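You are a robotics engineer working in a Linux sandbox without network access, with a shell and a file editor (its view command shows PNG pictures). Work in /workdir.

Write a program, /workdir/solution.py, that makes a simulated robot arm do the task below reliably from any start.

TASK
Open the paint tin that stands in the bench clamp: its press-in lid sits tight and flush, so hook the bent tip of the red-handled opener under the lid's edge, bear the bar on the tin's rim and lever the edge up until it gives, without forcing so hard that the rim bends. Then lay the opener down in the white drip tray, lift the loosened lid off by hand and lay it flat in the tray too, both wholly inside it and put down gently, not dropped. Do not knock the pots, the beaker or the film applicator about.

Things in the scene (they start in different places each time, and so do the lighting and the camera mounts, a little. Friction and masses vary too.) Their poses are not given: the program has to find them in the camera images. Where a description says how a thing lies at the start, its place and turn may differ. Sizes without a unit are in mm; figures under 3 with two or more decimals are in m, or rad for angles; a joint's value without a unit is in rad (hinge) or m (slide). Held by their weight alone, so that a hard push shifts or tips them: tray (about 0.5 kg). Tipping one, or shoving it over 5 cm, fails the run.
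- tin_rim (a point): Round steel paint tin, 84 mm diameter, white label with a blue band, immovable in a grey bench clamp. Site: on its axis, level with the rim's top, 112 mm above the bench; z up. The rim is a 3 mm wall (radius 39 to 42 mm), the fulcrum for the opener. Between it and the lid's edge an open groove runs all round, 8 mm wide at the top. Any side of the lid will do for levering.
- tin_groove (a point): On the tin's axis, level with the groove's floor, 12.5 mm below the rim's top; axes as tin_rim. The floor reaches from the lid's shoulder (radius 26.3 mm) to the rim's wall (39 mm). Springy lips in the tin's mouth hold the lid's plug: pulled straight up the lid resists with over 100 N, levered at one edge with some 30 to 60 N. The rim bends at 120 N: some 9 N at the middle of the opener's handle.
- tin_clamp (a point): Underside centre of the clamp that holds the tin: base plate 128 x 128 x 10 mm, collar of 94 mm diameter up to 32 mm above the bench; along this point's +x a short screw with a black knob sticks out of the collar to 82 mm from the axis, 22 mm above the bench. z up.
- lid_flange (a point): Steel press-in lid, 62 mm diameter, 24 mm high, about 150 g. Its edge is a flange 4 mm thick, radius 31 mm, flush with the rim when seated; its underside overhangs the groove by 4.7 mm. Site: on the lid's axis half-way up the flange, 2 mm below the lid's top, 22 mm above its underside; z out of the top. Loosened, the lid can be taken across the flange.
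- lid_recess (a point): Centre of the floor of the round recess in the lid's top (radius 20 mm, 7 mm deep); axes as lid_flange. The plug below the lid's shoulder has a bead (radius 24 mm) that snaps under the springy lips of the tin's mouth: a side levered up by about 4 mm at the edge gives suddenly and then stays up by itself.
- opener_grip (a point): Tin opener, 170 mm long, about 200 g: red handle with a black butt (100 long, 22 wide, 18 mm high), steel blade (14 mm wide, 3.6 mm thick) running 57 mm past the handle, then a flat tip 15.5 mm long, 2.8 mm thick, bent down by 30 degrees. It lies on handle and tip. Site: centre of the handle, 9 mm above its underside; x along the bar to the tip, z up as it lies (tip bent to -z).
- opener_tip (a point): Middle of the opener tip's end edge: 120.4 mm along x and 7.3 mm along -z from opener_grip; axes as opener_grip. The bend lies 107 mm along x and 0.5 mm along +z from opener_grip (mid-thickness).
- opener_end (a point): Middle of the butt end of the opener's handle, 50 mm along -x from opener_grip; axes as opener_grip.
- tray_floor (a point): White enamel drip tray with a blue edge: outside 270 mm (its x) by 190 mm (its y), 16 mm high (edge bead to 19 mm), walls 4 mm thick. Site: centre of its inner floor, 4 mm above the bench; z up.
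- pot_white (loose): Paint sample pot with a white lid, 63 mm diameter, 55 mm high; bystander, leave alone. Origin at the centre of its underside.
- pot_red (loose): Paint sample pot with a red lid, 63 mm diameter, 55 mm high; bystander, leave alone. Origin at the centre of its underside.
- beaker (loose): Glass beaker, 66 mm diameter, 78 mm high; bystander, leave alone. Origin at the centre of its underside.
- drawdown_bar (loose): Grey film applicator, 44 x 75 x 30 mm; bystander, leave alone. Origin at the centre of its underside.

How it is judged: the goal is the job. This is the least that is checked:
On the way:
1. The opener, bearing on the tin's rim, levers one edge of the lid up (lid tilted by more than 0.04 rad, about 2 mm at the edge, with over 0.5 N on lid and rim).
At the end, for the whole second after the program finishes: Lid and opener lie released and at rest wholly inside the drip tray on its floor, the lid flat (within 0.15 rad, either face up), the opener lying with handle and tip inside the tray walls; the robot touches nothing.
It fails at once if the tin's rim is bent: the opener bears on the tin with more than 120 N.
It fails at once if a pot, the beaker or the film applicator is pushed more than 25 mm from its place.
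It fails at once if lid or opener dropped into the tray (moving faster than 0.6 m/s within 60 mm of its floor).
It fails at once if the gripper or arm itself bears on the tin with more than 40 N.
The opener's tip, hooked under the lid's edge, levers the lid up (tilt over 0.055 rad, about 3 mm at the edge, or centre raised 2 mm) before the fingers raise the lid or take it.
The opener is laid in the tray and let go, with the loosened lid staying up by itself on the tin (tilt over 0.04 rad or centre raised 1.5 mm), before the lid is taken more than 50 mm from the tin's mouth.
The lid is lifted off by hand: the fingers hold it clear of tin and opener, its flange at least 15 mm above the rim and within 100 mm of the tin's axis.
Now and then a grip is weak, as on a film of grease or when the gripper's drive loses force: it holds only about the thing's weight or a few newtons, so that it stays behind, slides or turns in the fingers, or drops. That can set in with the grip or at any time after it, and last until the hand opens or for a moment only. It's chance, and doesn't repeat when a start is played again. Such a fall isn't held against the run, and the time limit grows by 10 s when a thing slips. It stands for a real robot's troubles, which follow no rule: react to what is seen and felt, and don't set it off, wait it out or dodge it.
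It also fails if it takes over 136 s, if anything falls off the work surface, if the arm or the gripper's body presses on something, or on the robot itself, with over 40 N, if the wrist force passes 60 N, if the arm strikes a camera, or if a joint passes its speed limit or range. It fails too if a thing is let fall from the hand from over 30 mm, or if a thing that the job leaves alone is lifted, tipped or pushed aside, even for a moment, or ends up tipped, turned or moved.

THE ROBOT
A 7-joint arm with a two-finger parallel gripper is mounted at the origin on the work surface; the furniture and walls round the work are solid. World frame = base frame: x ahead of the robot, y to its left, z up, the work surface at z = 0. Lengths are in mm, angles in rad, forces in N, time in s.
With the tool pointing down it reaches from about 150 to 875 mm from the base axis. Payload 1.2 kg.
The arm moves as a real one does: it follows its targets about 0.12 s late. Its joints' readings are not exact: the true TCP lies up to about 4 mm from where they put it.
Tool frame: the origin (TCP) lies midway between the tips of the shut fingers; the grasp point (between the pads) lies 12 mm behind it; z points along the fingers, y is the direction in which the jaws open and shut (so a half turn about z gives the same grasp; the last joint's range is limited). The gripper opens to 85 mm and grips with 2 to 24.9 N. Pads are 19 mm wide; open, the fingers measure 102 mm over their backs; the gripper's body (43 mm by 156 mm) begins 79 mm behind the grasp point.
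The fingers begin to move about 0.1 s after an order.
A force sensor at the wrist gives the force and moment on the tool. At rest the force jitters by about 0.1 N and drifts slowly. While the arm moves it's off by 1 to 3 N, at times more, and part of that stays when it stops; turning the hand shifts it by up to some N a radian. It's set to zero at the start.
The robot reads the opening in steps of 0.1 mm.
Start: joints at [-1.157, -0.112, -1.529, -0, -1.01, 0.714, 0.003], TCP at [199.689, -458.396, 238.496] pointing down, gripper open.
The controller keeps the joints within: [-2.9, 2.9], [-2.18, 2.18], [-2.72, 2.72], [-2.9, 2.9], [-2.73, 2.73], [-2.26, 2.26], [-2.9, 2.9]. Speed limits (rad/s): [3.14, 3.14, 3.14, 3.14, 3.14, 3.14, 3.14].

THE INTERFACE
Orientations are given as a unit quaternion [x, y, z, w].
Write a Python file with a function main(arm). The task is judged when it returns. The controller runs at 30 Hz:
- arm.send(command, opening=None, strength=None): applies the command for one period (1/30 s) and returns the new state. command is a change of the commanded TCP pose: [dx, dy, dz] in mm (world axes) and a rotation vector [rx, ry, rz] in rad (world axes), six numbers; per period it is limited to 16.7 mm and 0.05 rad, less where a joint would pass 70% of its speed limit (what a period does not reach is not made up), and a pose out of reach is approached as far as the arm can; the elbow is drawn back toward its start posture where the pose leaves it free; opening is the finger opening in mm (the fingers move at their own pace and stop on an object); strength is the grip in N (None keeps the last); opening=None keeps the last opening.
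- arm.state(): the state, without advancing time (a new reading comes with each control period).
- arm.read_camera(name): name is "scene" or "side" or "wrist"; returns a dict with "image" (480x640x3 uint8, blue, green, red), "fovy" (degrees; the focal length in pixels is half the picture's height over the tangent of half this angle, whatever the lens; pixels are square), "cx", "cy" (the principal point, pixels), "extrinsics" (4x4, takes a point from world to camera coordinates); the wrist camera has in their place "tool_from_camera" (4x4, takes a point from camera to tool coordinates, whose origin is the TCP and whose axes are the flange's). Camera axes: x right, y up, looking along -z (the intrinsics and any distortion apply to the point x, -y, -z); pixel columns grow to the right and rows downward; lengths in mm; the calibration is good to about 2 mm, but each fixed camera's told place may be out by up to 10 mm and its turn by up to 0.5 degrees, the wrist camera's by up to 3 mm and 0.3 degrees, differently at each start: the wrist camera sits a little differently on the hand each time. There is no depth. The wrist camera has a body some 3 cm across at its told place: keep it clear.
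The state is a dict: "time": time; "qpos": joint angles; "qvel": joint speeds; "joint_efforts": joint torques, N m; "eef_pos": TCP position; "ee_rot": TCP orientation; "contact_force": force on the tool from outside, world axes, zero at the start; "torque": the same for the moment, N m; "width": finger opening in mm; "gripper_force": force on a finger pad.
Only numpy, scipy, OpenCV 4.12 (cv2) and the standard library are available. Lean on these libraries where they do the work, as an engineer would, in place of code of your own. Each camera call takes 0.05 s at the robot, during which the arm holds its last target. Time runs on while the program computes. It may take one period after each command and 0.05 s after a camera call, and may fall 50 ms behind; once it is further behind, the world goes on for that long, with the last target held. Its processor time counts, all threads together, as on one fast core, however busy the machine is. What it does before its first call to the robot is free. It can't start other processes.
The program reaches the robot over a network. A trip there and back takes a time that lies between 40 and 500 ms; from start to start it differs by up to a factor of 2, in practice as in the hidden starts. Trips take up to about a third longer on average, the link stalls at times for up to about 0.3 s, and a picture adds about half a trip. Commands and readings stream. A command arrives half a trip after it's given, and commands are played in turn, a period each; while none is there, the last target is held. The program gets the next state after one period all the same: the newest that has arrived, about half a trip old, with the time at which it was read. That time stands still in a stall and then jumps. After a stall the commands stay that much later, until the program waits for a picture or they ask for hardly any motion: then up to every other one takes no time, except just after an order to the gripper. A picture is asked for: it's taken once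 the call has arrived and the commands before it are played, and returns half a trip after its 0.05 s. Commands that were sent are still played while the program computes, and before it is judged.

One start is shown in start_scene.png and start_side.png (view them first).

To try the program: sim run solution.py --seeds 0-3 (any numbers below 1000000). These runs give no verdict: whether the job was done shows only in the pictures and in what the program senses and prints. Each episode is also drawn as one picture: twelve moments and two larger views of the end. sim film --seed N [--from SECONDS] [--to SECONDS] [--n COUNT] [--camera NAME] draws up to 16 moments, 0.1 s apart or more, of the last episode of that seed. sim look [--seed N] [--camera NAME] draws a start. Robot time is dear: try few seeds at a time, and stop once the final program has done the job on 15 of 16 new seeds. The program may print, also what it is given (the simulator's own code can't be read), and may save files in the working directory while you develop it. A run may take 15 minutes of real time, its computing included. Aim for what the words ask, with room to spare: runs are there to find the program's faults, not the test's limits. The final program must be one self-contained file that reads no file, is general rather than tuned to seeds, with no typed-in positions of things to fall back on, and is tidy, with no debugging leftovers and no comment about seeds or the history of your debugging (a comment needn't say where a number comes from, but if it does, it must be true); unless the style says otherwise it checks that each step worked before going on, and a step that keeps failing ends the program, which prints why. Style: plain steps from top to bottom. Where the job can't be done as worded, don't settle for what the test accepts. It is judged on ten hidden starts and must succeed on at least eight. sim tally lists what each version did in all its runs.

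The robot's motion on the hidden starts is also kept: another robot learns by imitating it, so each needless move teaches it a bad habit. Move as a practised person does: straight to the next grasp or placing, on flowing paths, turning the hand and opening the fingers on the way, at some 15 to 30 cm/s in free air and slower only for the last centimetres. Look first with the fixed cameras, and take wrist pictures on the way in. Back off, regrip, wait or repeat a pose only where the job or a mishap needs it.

View /workdir/start_scene.png

View /workdir/start_side.png

```bash
cd /workdir; ls -la; sim --help; sim run --help; sim look --help; sim film --help; nproc; python3 -V
```

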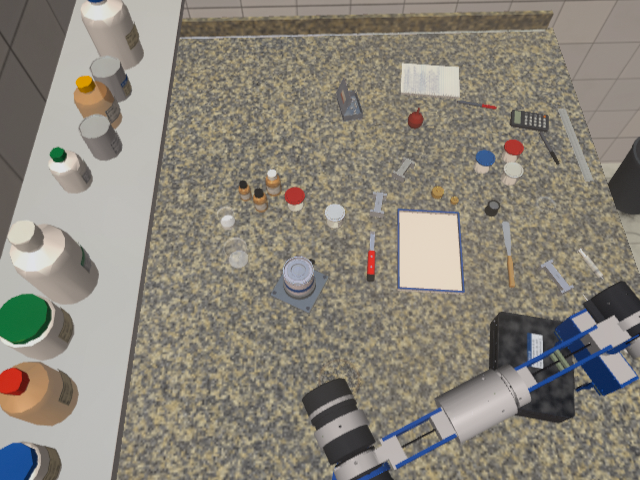

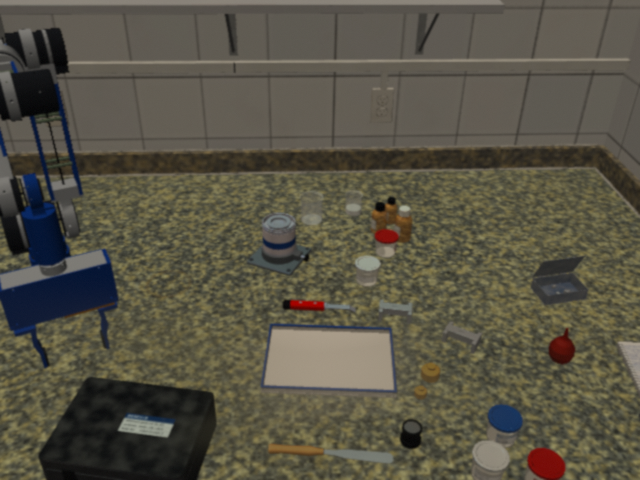

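```text
total 912
drwxr-xr-x  3 agent agent   4096 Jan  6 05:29 .
drwxr-xr-x 23 root  root    4096 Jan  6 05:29 ..
drwxr-xr-x  2 agent agent   4096 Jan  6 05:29 pics
-rw-r--r--  1 agent agent 519952 Jan  1  1970 start_scene.png
-rw-r--r--  1 agent agent 399825 Jan  1  1970 start_side.png
usage: sim [-h] {run,look,film,tally} ...

positional arguments:
  {run,look,film,tally}

options:
  -h, --help            show this help message and exit
usage: sim run [-h] [--seeds SEEDS] [--film] program

positional arguments:
  program

options:
  -h, --help     show this help message and exit
  --seeds SEEDS
  --film
usage: sim look [-h] [--seed SEED] [--camera CAMERA]

options:
  -h, --help       show this help message and exit
  --seed SEED
  --camera CAMERA
usage: sim film [-h] [--seed SEED] [--from START] [--to STOP] [--n N]
                [--camera CAMERA]

options:
  -h, --help       show this help message and exit
  --seed SEED
  --from START
  --to STOP
  --n N
  --camera CAMERA
4
Python 3.13.15
```

```bash
cd /workdir; for s in 0 1 2 3 4 5; do sim look --seed $s; done; sim look --seed 0 --camera wrist; ls pics; sim tally
```

```text
picture: /workdir/pics/look_1.png
picture: /workdir/pics/look_2.png
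picture: /workdir/pics/look_3.png
picture: /workdir/pics/look_4.png
picture: /workdir/pics/look_5.png
picture: /workdir/pics/look_6.png
picture: /workdir/pics/look_7.png
look_1.png
look_2.png
look_3.png
look_4.png
look_5.png
look_6.png
look_7.png
no runs yet
```

```bash
cd /workdir; python3 -c "
import cv2,numpy as np
ims=[cv2.imread(f'pics/look_{i}.png') for i in range(1,8)]
print([i.shape for i in ims])
cv2.imwrite('m.png',np.vstack([np.hstack(ims[0:3]),np.hstack(ims[3:6])]))
"
```

View /workdir/m.png

View /workdir/pics/look_7.png

```text
[(480, 640, 3), (480, 640, 3), (480, 640, 3), (480, 640, 3), (480, 640, 3), (480, 640, 3), (480, 640, 3)]
```

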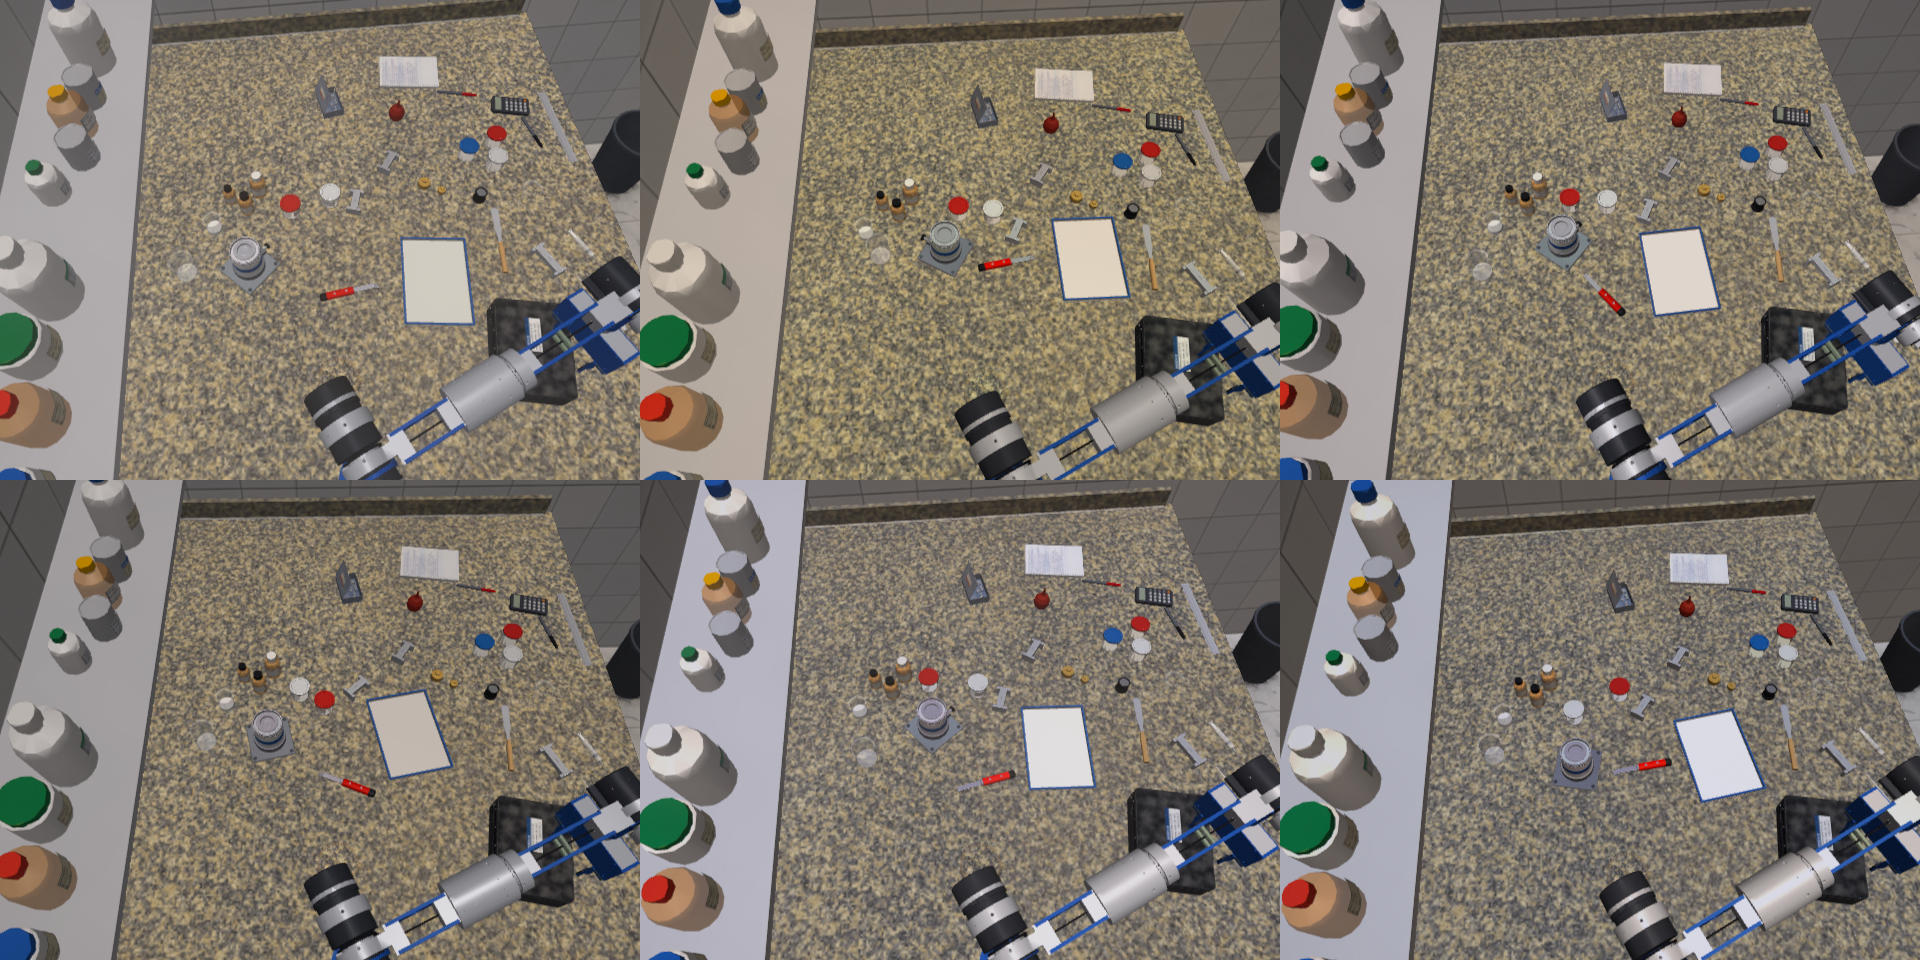

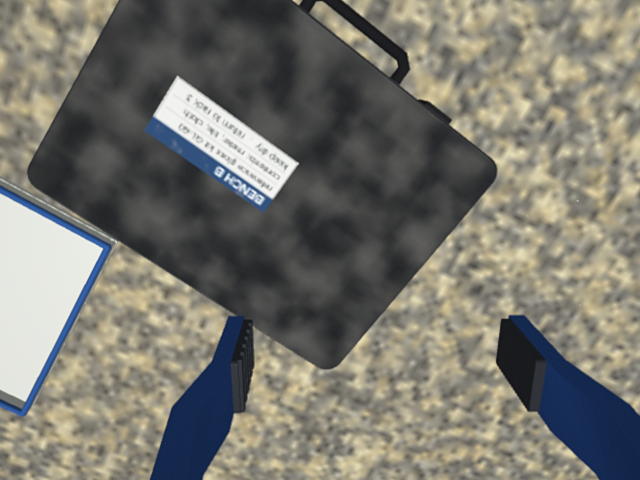

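```bash
cd /workdir; mkdir -p data; cat > probe.py <<'E'
import numpy as np, pickle, time, os
def main(arm):
    s=arm.state(); print(s)
    d={'s':s}
    for n in ['scene','side','wrist']:
        d[n]=arm.read_camera(n)
        print(n,{k:v for k,v in d[n].items() if k!='image'}, arm.state()['time'])
    k=len(os.listdir('/workdir/data'))
    pickle.dump(d,open(f'/workdir/data/p{k}_{int(time.time()*1000)%100000}.pkl','wb'))
    for i in range(5): print(arm.send([0]*6)['time'])
E
sim run probe.py --seeds 0; ls data
```

```text
seed 0: ran (3.5 s)
  peaks (forces smoothed over 0.04 s; joint_speed as a share of its limit): {'wrist_N': 0.06, 'joint_speed': 0.0}
  printed:
    {'time': 0.0, 'qpos': array([-1.15733608, -0.10791019, -1.5294561 ,  0.00290306, -1.0156765 ,
            0.71121609,  0.00342419]), 'qvel': array([-1.75311427e-03, -9.25020181e-04, -7.70487938e-04, -8.54969479e-04,
            3.53654780e-04,  3.62442801e-03, -3.28721080e-06]), 'joint_efforts': array([ -0.06641178, -12.74963389,  18.0745587 ,  -0.28723696,
             1.27601799,   0.02255664,   0.06397352]), 'eef_pos': array([ 200.00226217, -456.67782549,  236.1735723 ]), 'ee_rot': array([ 0.54815347,  0.83636953,  0.00306953, -0.00208627]), 'contact_force': array([0., 0., 0.]), 'torque': array([-0.0014829 , -0.0009592 , -0.00223052]), 'gripper_force': 0.0, 'width': 84.58800000000001}
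    scene {'fovy': 49.95954794486494, 'cx': 323.3929236621274, 'cy': 247.09008908138046, 'extrinsics': array([[-1.09365590e-01, -9.93819183e-01, -1.90420261e-02,
             1.08164610e+02],
           [ 8.78164116e-01, -1.05577800e-01,  4.66563086e-01,
            -5.52556964e+02],
           [-4.65689760e-01,  3.43039233e-02,  8.84282923e-01,
            -1.24456152e+03],
           [ 0.00000000e+00,  0.00000000e+00,  0.00000000e+00,
             1.00000000e+00]])} 0.4083
    side {'fovy': 41.282296854663464, 'cx': 318.0383106333406, 'cy': 235.24674115051266, 'extrinsics': array([[ 9.97544050e-01, -6.64127700e-02, -2.22533462e-02,
            -5.92188540e+02],
           [ 5.59124801e-02,  5.63692859e-01,  8.24089895e-01,
            -1.38102923e+02],
           [-4.21860404e-02, -8.23310212e-01,  5.66021760e-01,
            -1.51681695e+03],
           [ 0.00000000e+00,  0.00000000e+00,  0.00000000e+00,
             1.00000000e+00]])} 1.025
    wrist {'fovy': 52.53735604048963, 'cx': 315.20679793981503, 'cy': 239.93014876362088, 'tool_from_camera': array([[-1.37492113e-04, -9.54246837e-01, -2.99019991e-01,
            -8.03644132e+01],
           [-9.99999984e-01,  1.64101203e-04, -6.38784828e-05,
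             1.88072306e+01],
           [ 1.10025381e-04,  2.99019978e-01, -9.54246845e-01,
            -1.51578817e+02],
           [ 0.00000000e+00,  0.00000000e+00,  0.00000000e+00,
             1.00000000e+00]])} 1.6083
    1.6417
    1.75
    1.7833
    1.8
    1.8333
seed 0 drawn, picture: /workdir/pics/film_1_0.png
1 run
p0_24777.pkl
```

```bash
cd /workdir; for s in $(seq 6 29); do sim look --seed $s >/dev/null; done; python3 -c "
import cv2,numpy as np
ims=[cv2.imread(f'pics/look_{i}.png')[130:370,160:500] for i in range(8,32)]
cv2.imwrite('m.png',np.vstack([np.hstack(ims[i:i+6]) for i in range(0,24,6)]))
import pickle,glob
d=pickle.load(open(glob.glob('data/p0*')[0],'rb'))
def bp(c,u,v,z):
    f=240/np.tan(np.radians(c['fovy'])/2);T=np.linalg.inv(c['extrinsics']);r=T[:3,:3]@[(u-c['cx'])/f,-(v-c['cy'])/f,-1];return T[:3,3]+r*(z-T[2,3])/r[2]
c=d['scene'];print(np.linalg.inv(c['extrinsics'])[:3,3],np.linalg.inv(d['side']['extrinsics'])[:3,3])
for p in [(245,250,112),(340,293,18),(437,281,16),(290,203,55),(186,270,40),(530,350,70),(400,465,100)]: print(bp(c,*p))
a=cv2.resize(d['scene']['image'][170:340,170:490],None,fx=4,fy=4,interpolation=cv2.INTER_CUBIC);b=cv2.resize(d['side']['image'][170:400,170:490],None,fx=4,fy=4,interpolation=cv2.INTER_CUBIC)
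cv2.imwrite('m2.png',np.vstack([a,b]))
"
```

View /workdir/m.png

View /workdir/m2.png

```text
[ -82.51436895   91.85165792 1360.40685058] [  534.46733037 -1210.29213604   959.18244772]
[591.62632056 257.81944777 112.        ]
[473.7382505    9.35966838  18.        ]
[ 478.78050717 -268.70782325   16.        ]
[765.86233864 124.49066441  55.        ]
[586.23924605 437.29429048  40.        ]
[ 240.24629006 -447.55171031   70.        ]
[  8.09924542 -67.87650692 100.        ]
```

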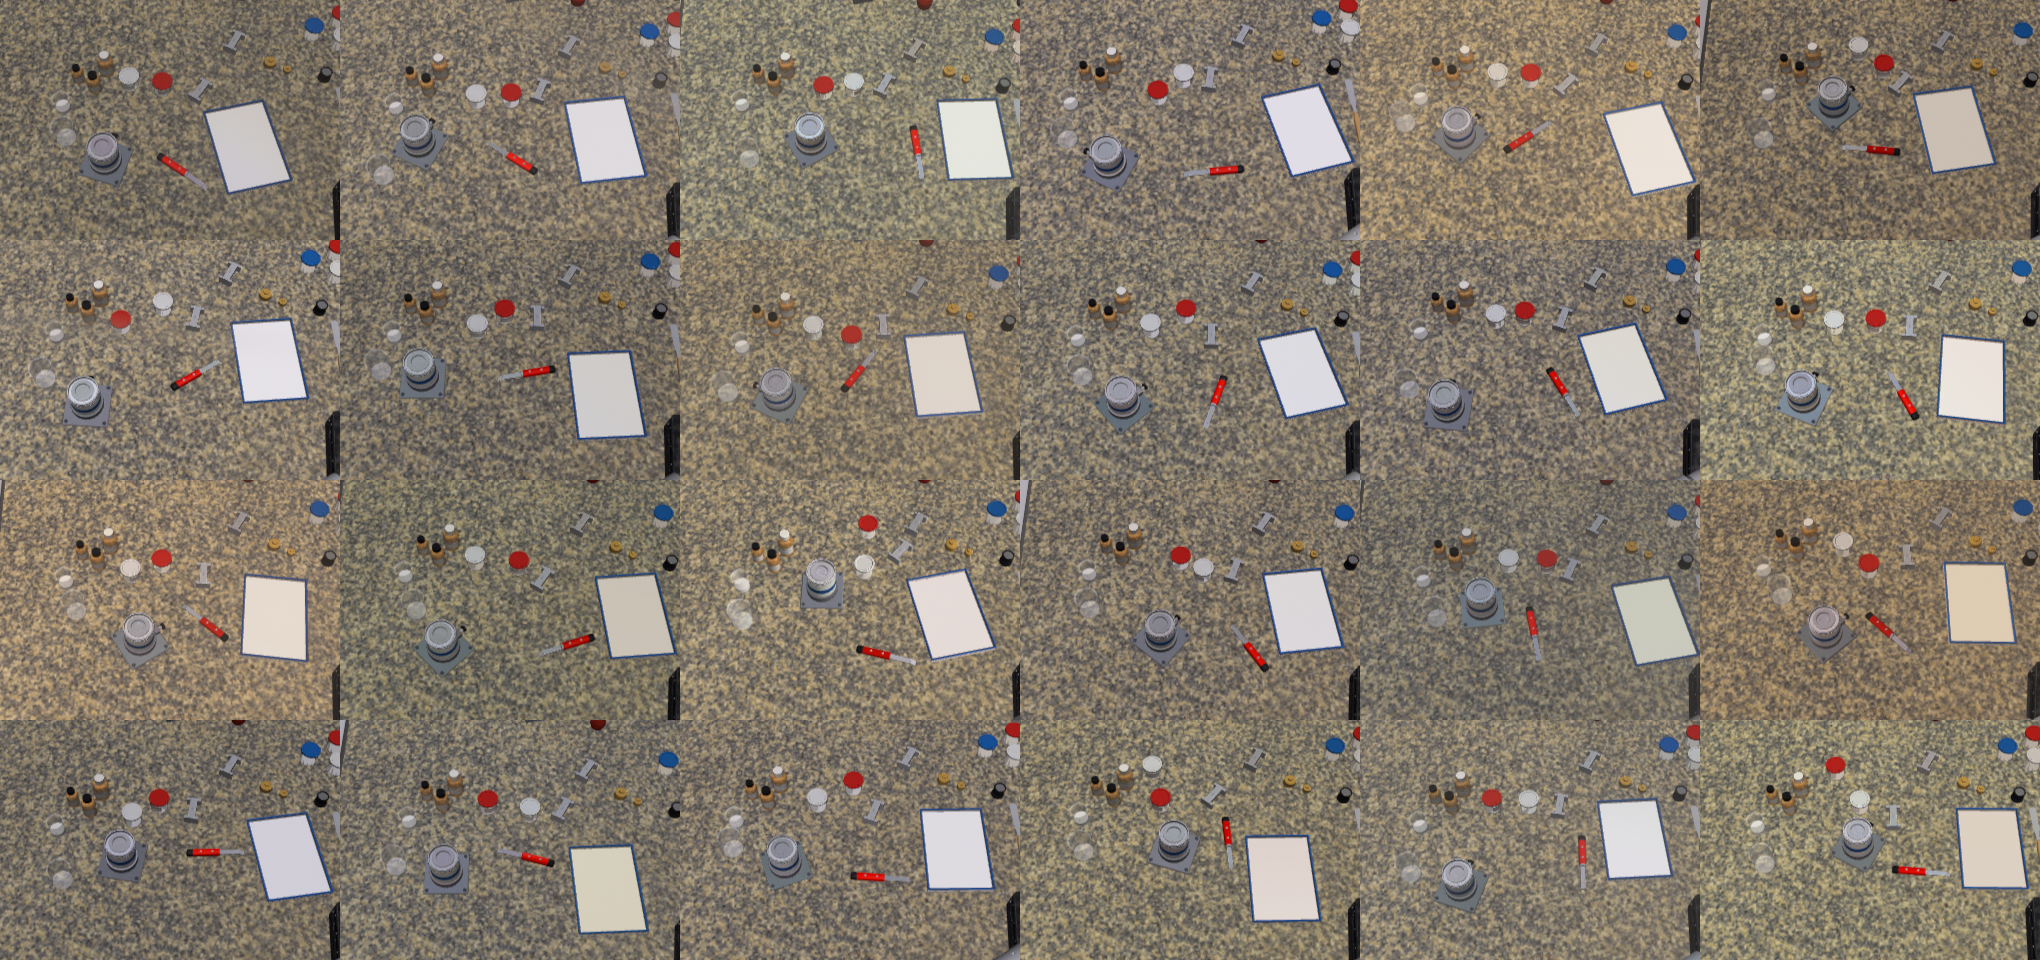

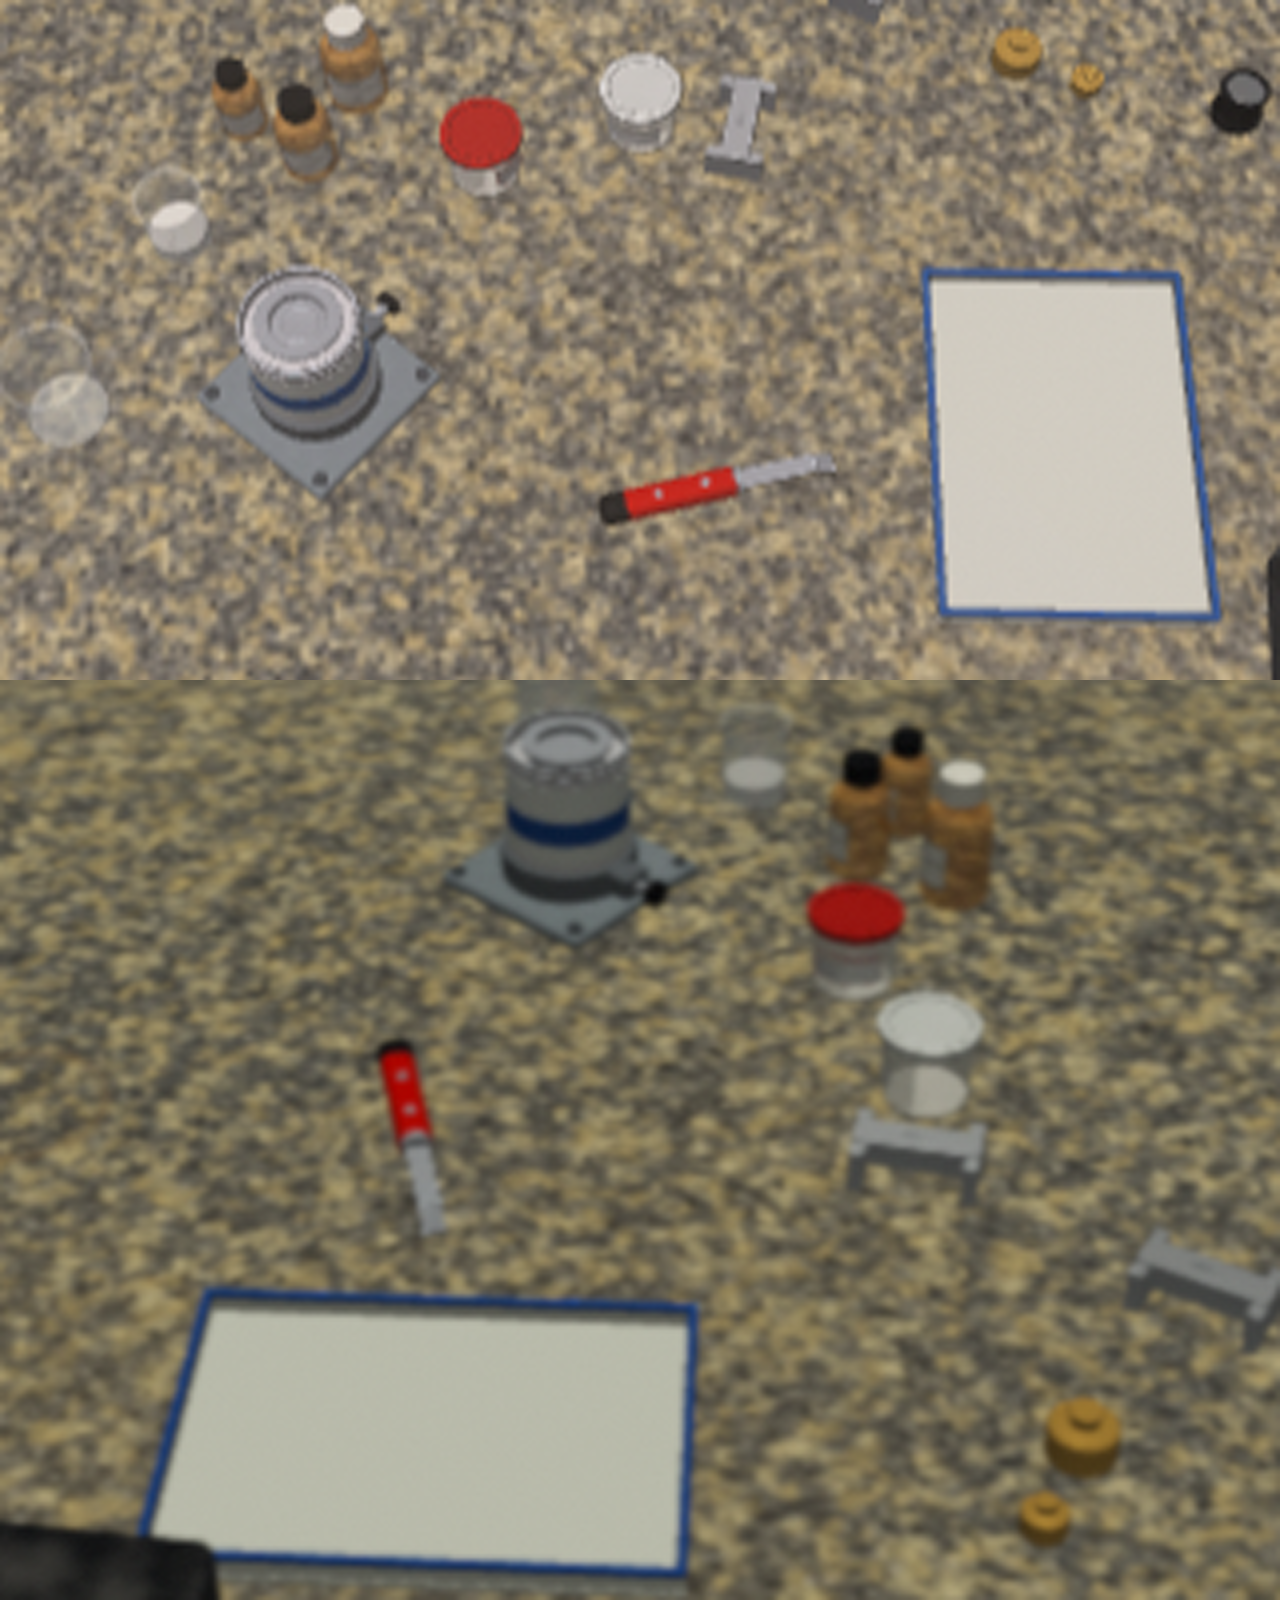

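```bash
cd /workdir; cat > ex1.py <<'E'
import numpy as np, pickle
from scipy.spatial.transform import Rotation as Rot
def bp(c,u,v,z):
    f=240/np.tan(np.radians(c['fovy'])/2);T=np.linalg.inv(c['extrinsics']);r=T[:3,:3]@[(u-c['cx'])/f,-(v-c['cy'])/f,-1];return T[:3,3]+r*(z-T[2,3])/r[2]
def hand(h,lean):
    return (Rot.from_euler('z',h)*Rot.from_euler('y',np.pi-np.radians(lean)))
def main(arm):
    log=[];pics=[]
    s=arm.state(); P=[s['eef_pos'].copy(),Rot.from_quat(s['ee_rot'])]
    def send(c,**k):
        s=arm.send(c,**k); log.append((s,P[0].copy(),P[1].as_quat())); return s
    def move(p,R,T,**k):
        p0,R0=P; rv=(R*R0.inv()).as_rotvec(); n=int(T*30); l=0
        for i in range(1,n+1):
            t=i/n; a=t*t*(3-2*t); P[0]=p0+a*(p-p0); P[1]=Rot.from_rotvec(a*rv)*R0
            send(np.r_[(a-l)*(p-p0),(a-l)*rv],**k); l=a
    def wait(n,**k):
        for i in range(n): send([0]*6,**k)
    def pic(name):
        wait(8); c=arm.read_camera('wrist'); wait(1); s=arm.state(); pics.append((name,c,s))
        print(name,s['time'],s['qpos'].round(2),(s['eef_pos']-P[0]).round(2),np.degrees((Rot.from_quat(s['ee_rot'])*P[1].inv()).as_rotvec()).round(2),s['contact_force'].round(2),s['torque'].round(3),s['width'],s['gripper_force'])
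    c=arm.read_camera('scene')
    b=bp(c,320,297,15);t=bp(c,378.5,286,3);tin=bp(c,245,250,112)
    h=np.arctan2(*(t-b)[1::-1]);u=np.array([np.cos(h),np.sin(h),0]);g=b+u*70;g[2]=0
    Z=np.array([0,0,1.])
    print(b,t,h,tin)
    R=hand(h,25)
    move(g+Z*150-u*70,R,2.5);pic('o150')
    move(g+Z*70-u*30,R,1,opening=50);pic('o70')
    move(g+Z*30-u*10,R,1);pic('o30')
    ht=np.radians(50);v=np.array([np.cos(ht),np.sin(ht),0])
    move(g+Z*180,R,1)
    move(tin+Z*100-v*150,hand(ht,25),2,opening=0);pic('t1')
    move(tin+Z*70-v*110,hand(ht,-15),1.5,opening=30);pic('t2')
    move(tin+Z*40-v*150,hand(ht,40),1.5,opening=85);pic('t3')
    move(tin+Z*80,hand(ht,0),1.5);pic('t4')
    move(tin+Z*25,hand(ht,0),1,opening=70);pic('t5')
    move(tin+Z*100-Z*0-v*100,hand(ht+1,20),1.5);pic('t6')
    pickle.dump((log,pics),open('/workdir/data/ex1.pkl','wb'))
E
sim run ex1.py --seeds 0; python3 -c "
import cv2,numpy as np,pickle
log,pics=pickle.load(open('data/ex1.pkl','rb'))
ims=[p[1]['image'] for p in pics]
cv2.imwrite('m.png',np.vstack([np.hstack(ims[i:i+3]) for i in range(0,9,3)]))"
```

View /workdir/m.png

View /workdir/pics/film_2_0.png

```text
seed 0: ran (24.97 s)
  peaks (forces smoothed over 0.04 s; joint_speed as a share of its limit): {'wrist_N': 1.21, 'joint_speed': 0.68}
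  printed:
    [469.5272518   66.47437284  15.        ] [ 488.49170797 -103.51978979    3.        ] -1.4596962509545275 [591.62632056 257.81944777 112.        ]
    o150 3.8917 [ 0.49 -0.08 -1.74 -0.41 -0.98  0.67  1.95] [-0.17 -3.26  2.38] [-0.41  0.12 -0.24] [ 0.39 -0.22 -0.94] [0.215 0.    0.007] 84.58800000000001 0.0
    o70 5.7583 [ 0.41 -0.04 -1.86 -0.42 -0.93  0.54  1.95] [-0.06 -2.06  2.32] [-0.39  0.07 -0.09] [ 0.55 -0.44 -0.7 ] [0.212 0.008 0.005] 50.046 0.0
    o30 7.7167 [ 0.37 -0.   -1.91 -0.43 -0.9   0.48  1.95] [-0.06 -2.07  2.33] [-0.39  0.07 -0.1 ] [ 0.84 -0.11 -0.72] [ 0.212 -0.007  0.01 ] 50.046 0.0
    t1 11.5917 [ 0.06 -0.4  -1.88  0.28 -0.94  0.38 -0.71] [-1.32 -2.35  1.96] [ 0.06 -0.27 -7.17] [-2.16 -1.66 -0.49] [-0.185  0.236 -0.019] 0.456 0.0
    t2 14.0333 [ 0.44  0.19 -1.35 -0.16 -0.97  0.84 -0.35] [-0.17 -1.11  2.52] [-2.74 -3.97 -5.43] [-2.35 -1.64  0.39] [ 0.057  0.019 -0.039] 29.982000000000003 0.0
    t3 16.4 [-0.16 -0.52 -2.19  0.63 -0.87  0.23 -1.09] [-0.3  -3.02  2.32] [ 1.29  1.08 -7.06] [-2.28 -1.8  -0.9 ] [-0.256  0.294 -0.015] 84.58800000000001 0.0
    t4 18.9333 [ 0.44  0.23 -1.28 -0.05 -0.86  0.75 -0.32] [-0.95 -1.5   2.36] [-1.78 -2.64 -6.48] [-2.03 -1.9  -0.39] [-0.035  0.094 -0.03 ] 84.58800000000001 0.0
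    t5 20.8417 [ 0.44  0.25 -1.36 -0.05 -0.83  0.67 -0.31] [-0.18 -1.67  2.47] [-1.77 -2.73 -6.48] [-1.87 -2.18 -0.04] [-0.042  0.093 -0.034] 69.99600000000001 0.0
    t6 23.2667 [ 0.07  0.01 -1.51  0.36 -0.95  0.69 -1.66] [-0.2  -2.1   1.39] [ 0.55 -0.71 -7.11] [-1.24 -3.08 -0.69] [-0.255  0.028 -0.011] 69.99600000000001 0.0
seed 0 drawn, picture: /workdir/pics/film_2_0.png
1 run
```

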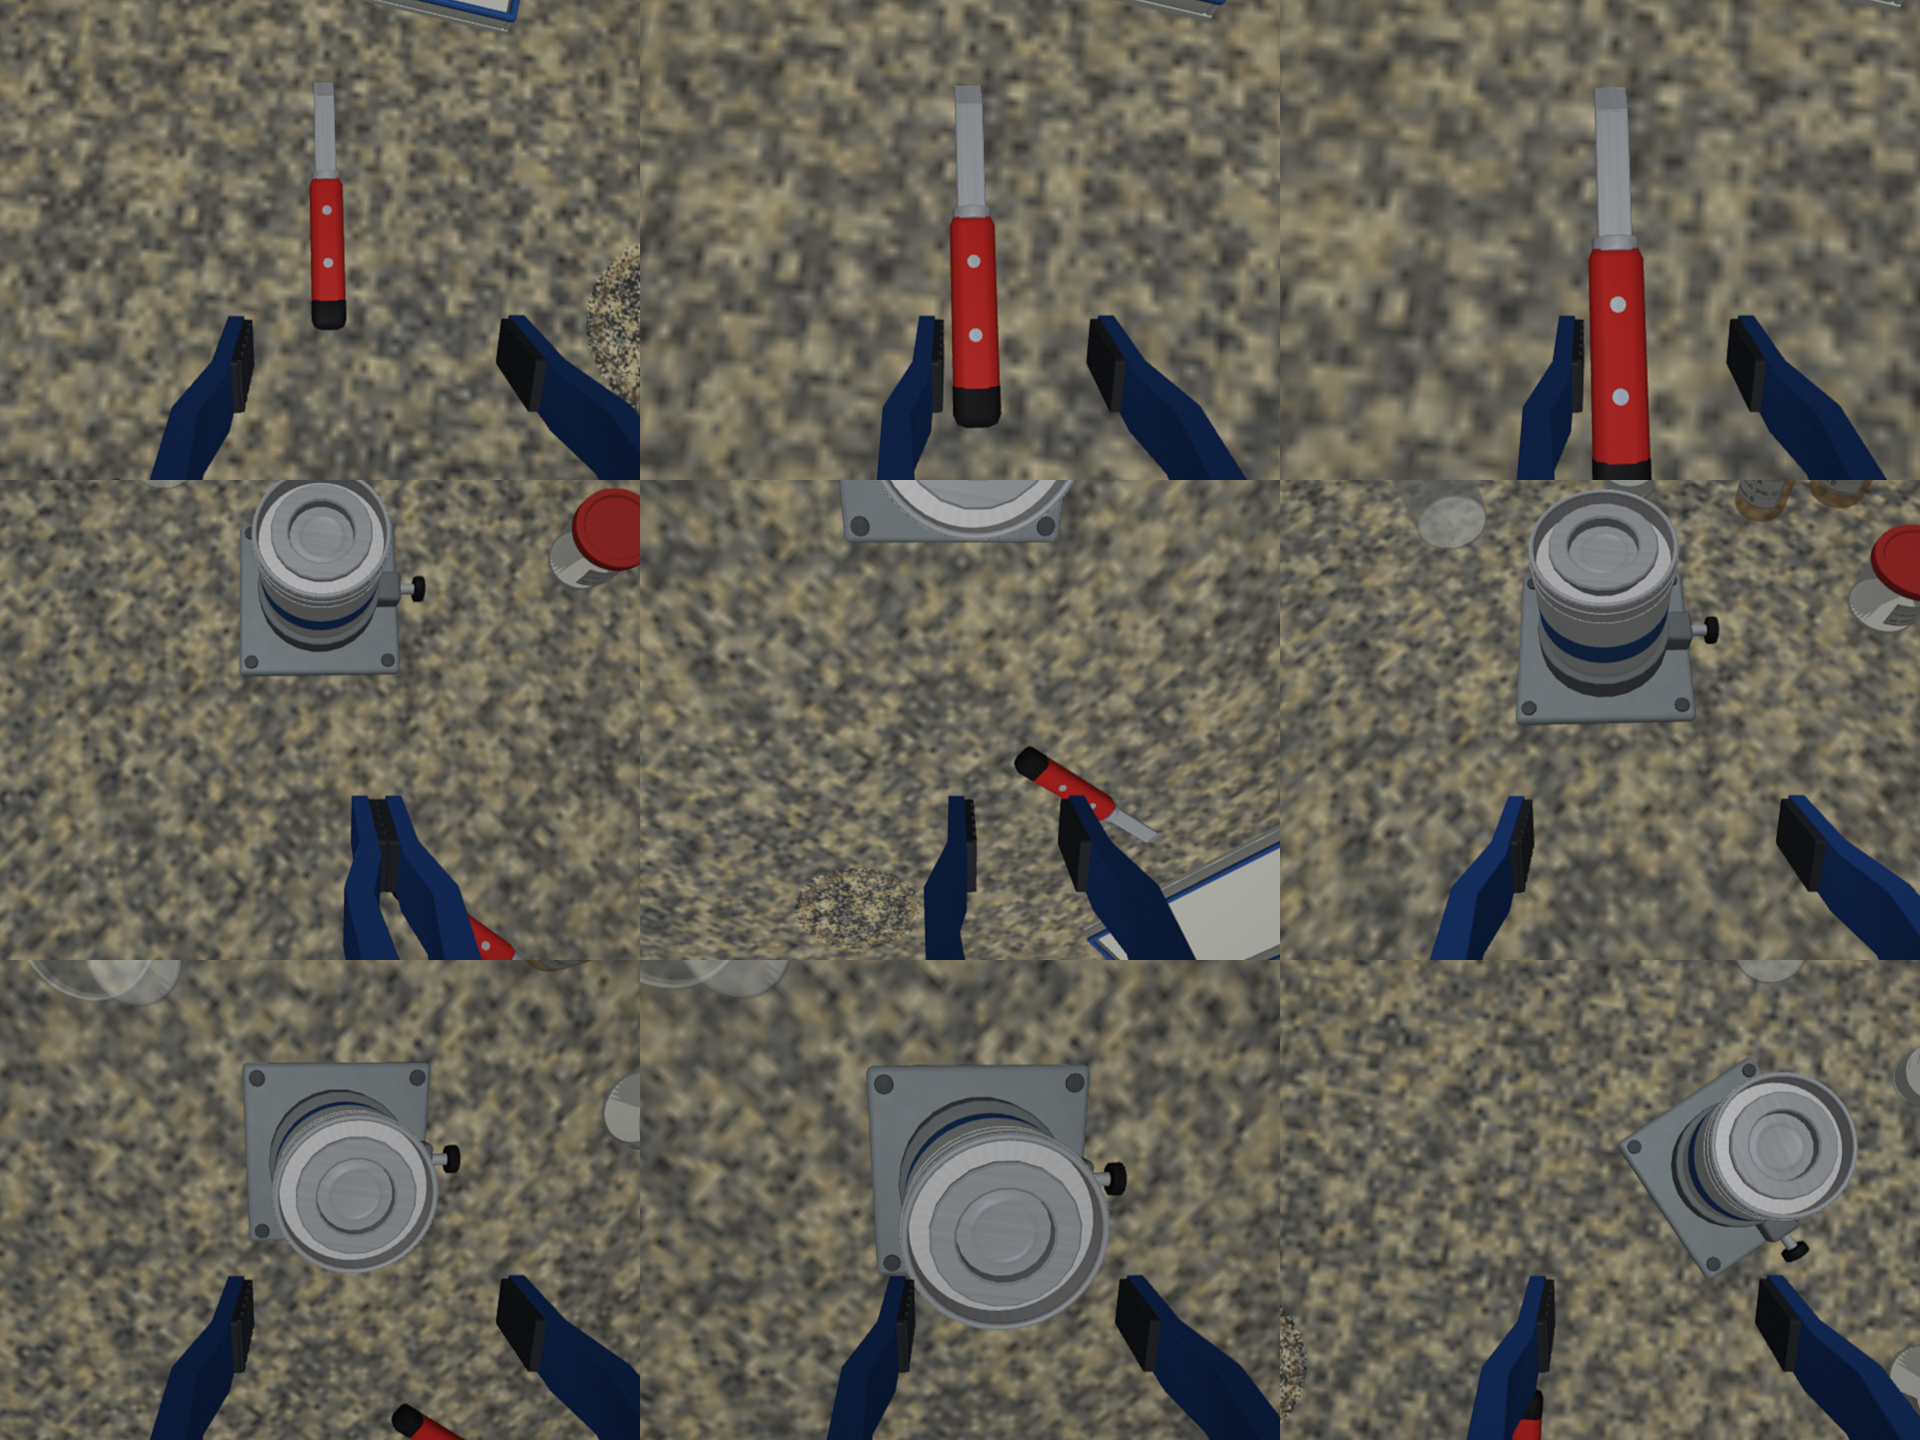

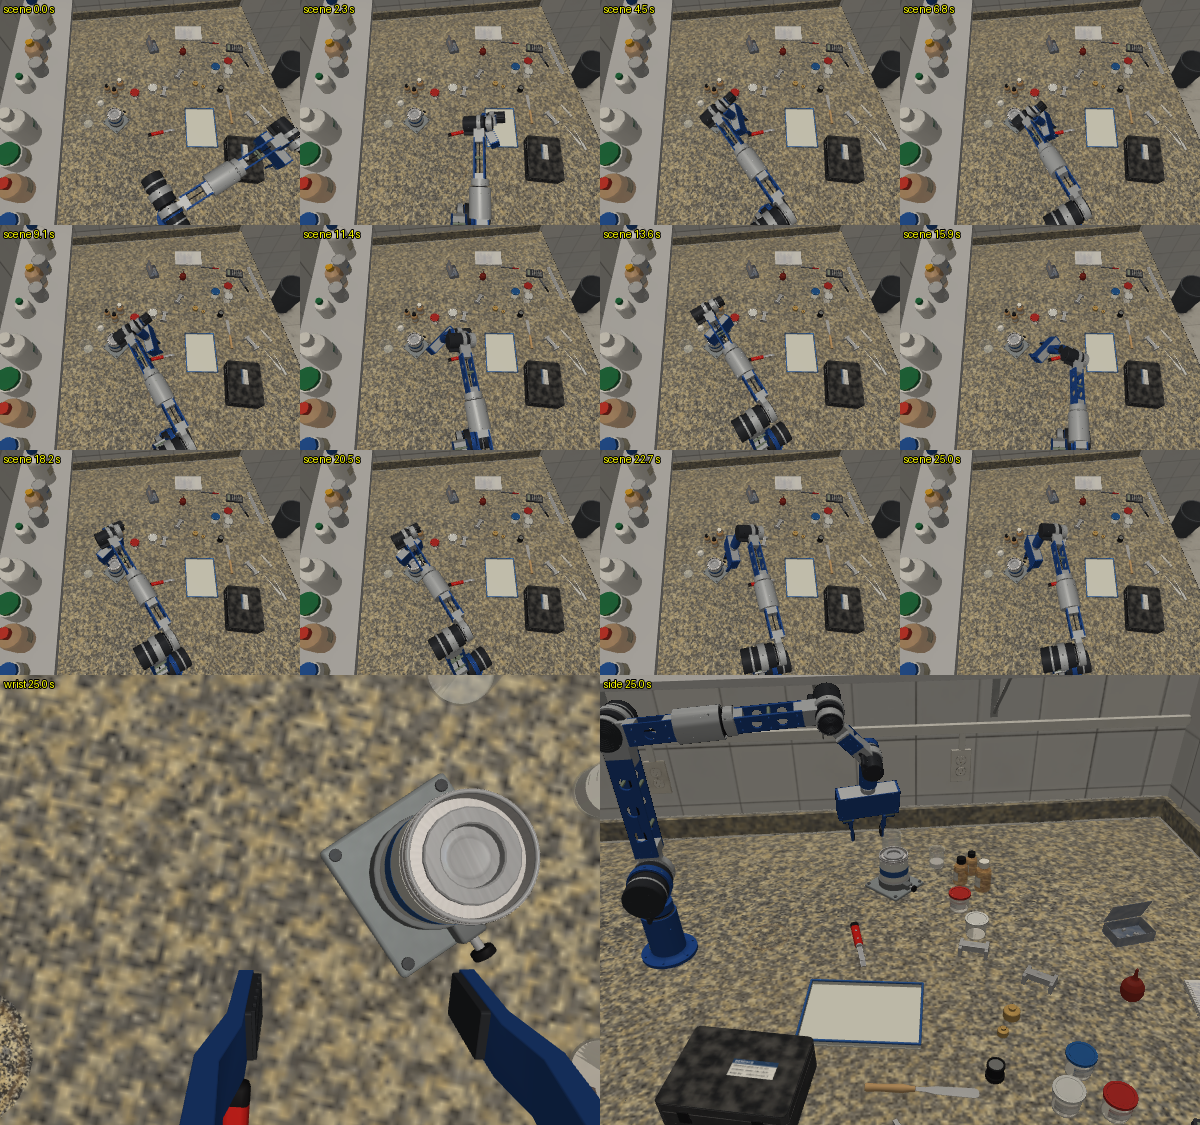

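```bash
cd /workdir; python3 -c "
import cv2,numpy as np,pickle
log,pics=pickle.load(open('data/ex1.pkl','rb'))
ims=[p[1]['image'] for p in pics]
z=lambda i,x,y,w,h,k:cv2.resize(ims[i][y:y+h,x:x+w],None,fx=k,fy=k,interpolation=cv2.INTER_CUBIC)
cv2.imwrite('m.png',np.vstack([np.hstack([z(7,240,140,240,240,4),z(5,200,0,240,240,4)]),np.hstack([z(2,260,70,120,120,4),z(2,260,220,120,120,4),z(3,320,300,120,120,4),z(5,460,300,120,120,4)])]))"
cat > kin.py <<'E'
import numpy as np,pickle
from scipy.spatial.transform import Rotation as Rot
from scipy.optimize import least_squares
log,pics=pickle.load(open('data/ex1.pkl','rb'))
Q=np.array([l[0]['qpos'] for l in log])[::4];P=np.array([l[0]['eef_pos'] for l in log])[::4];R=Rot.from_quat([l[0]['ee_rot'] for l in log][::4])
def fk(x,Q):
    r=Rot.identity(len(Q));p=np.zeros((len(Q),3));pts=[]
    for i,(a,s) in enumerate(zip('zyyzyyz',[1,1,-1,x[-2],-1,1,x[-1]])):
        r=r*Rot.from_euler(a,s*Q[:,i]); p=p+r.apply(x[3*i:3*i+3])
    return p,r
for s4 in (1,-1):
  for s7 in (1,-1):
    x0=np.zeros(21)
    f=lambda x:fk(np.r_[x,s4,s7],Q)
    e=(f(x0)[1].inv()*R).as_rotvec()
    o=least_squares(lambda x:np.r_[(f(x)[0]-P).ravel(),x*1e-4],x0)
    print(s4,s7,e.mean(0).round(3),e.std(0).round(4),np.abs(o.fun).max(),o.x.reshape(7,3).round(1).tolist())
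for l in log[60:110:2]: print(round(l[0]['time'],3),(l[0]['eef_pos']-l[1]).round(2),l[0]['contact_force'].round(2),l[0]['torque'].round(3))
E
python3 kin.py
```

View /workdir/m.png

```text
1 1 [0. 0. 0.] [0. 0. 0.] 0.03671699950550964 [[-0.0, 0.6, 206.5], [0.0, 0.6, 367.2], [-0.0, 0.6, 229.2], [-0.0, -1.1, 229.2], [-0.0, -1.1, 134.3], [0.0, -1.1, 150.6], [-0.0, -0.0, 150.6]]
1 -1 [ 0.    -0.    -1.127] [0.     0.     1.3757] 0.03671699954668013 [[-0.0, 0.6, 206.5], [0.0, 0.6, 367.2], [-0.0, 0.6, 229.2], [0.0, -1.1, 229.2], [-0.0, -1.1, 134.3], [0.0, -1.1, 150.6], [-0.0, 0.0, 150.6]]
-1 1 [-0.111 -0.377  0.044] [0.2414 0.3771 0.1534] 43.486413834035204 [[124.5, -206.4, 274.4], [216.5, 186.7, 248.6], [746.9, 50.3, -108.6], [-1038.2, 17.2, 106.1], [-60.9, -192.4, 632.4], [224.2, 138.3, 77.0], [-3.4, 5.6, 77.6]]
-1 -1 [-0.38   0.    -1.017] [0.6323 0.     1.2724] 42.580632071880615 [[112.5, 163.1, 273.1], [222.5, 169.8, 253.5], [755.8, -305.8, -164.9], [-1010.4, -365.3, 150.9], [-101.6, 152.2, 619.0], [227.1, 181.9, 154.5], [3.5, 1.3, 2.5]]
2.442 [ -68.73 -130.14   24.36] [ 0.47  0.45 -1.47] [ 0.129 -0.021  0.013]
2.483 [ -70.22 -129.64   23.14] [-0.61 -0.21 -1.08] [0.174 0.037 0.002]
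2.55 [ -65.88 -121.04   21.16] [ 0.19 -0.14 -0.67] [ 0.166 -0.002  0.006]
2.675 [-51.45 -95.37  16.93] [ 0.89  0.3  -0.89] [ 0.183 -0.007  0.014]
2.7 [-51.86 -95.92  17.06] [ 0.43  0.74 -1.33] [0.186 0.003 0.015]
2.75 [-48.42 -88.6   15.82] [ 0.69  0.67 -1.48] [0.184 0.012 0.012]
2.817 [-41.9  -75.78  13.72] [ 0.74  0.15 -0.73] [0.193 0.004 0.009]
2.875 [-35.91 -63.86  11.77] [ 0.71 -0.56 -0.78] [0.199 0.    0.006]
2.942 [-28.96 -50.13   9.5 ] [ 1.27  0.49 -0.76] [ 0.204 -0.002  0.019]
3.05 [-19.21 -30.77   6.27] [ 0.53 -0.68 -0.09] [ 0.214 -0.009  0.013]
3.142 [-12.74 -18.3    3.91] [ 1.17  0.95 -1.04] [ 0.302 -0.043  0.036]
3.208 [-11.47 -15.62   3.93] [-0.69 -1.08 -0.67] [ 0.168  0.063 -0.022]
3.925 [-0.17 -3.2   2.64] [ 0.27 -0.27 -0.89] [0.213 0.006 0.01 ]
3.992 [-0.3  -2.19  4.61] [ 0.4  -0.01 -0.64] [0.206 0.013 0.001]
4.0 [-0.51 -0.3   8.29] [-0.03 -0.05 -0.88] [ 0.218  0.015 -0.001]
4.067 [-0.77  2.62 13.38] [ 0.37 -0.08 -0.3 ] [0.215 0.006 0.007]
4.192 [-1.21  6.29 19.6 ] [ 0.26 -0.34 -0.73] [0.217 0.002 0.008]
4.25 [-1.63 10.02 26.71] [ 0.5  -0.18 -0.62] [ 0.216 -0.001  0.007]
4.275 [-2.05 13.91 34.37] [ 0.58 -0.22 -0.55] [0.211 0.007 0.01 ]
4.342 [-2.5  18.03 42.32] [ 0.43 -0.24 -0.81] [0.222 0.004 0.003]
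4.433 [-2.67 22.18 50.04] [ 0.17 -0.09 -0.76] [0.212 0.005 0.005]
4.5 [-2.06 26.34 57.24] [ 0.58 -0.22 -0.36] [0.2   0.002 0.007]
4.575 [-1.62 29.89 61.29] [ 0.58 -0.08 -0.53] [ 0.207 -0.001  0.013]
4.642 [-1.93 31.52 62.02] [ 1.23 -0.01 -0.49] [ 0.225 -0.01   0.019]
4.708 [-2.51 29.45 60.43] [ 0.09 -0.83 -0.09] [0.195 0.019 0.003]
```

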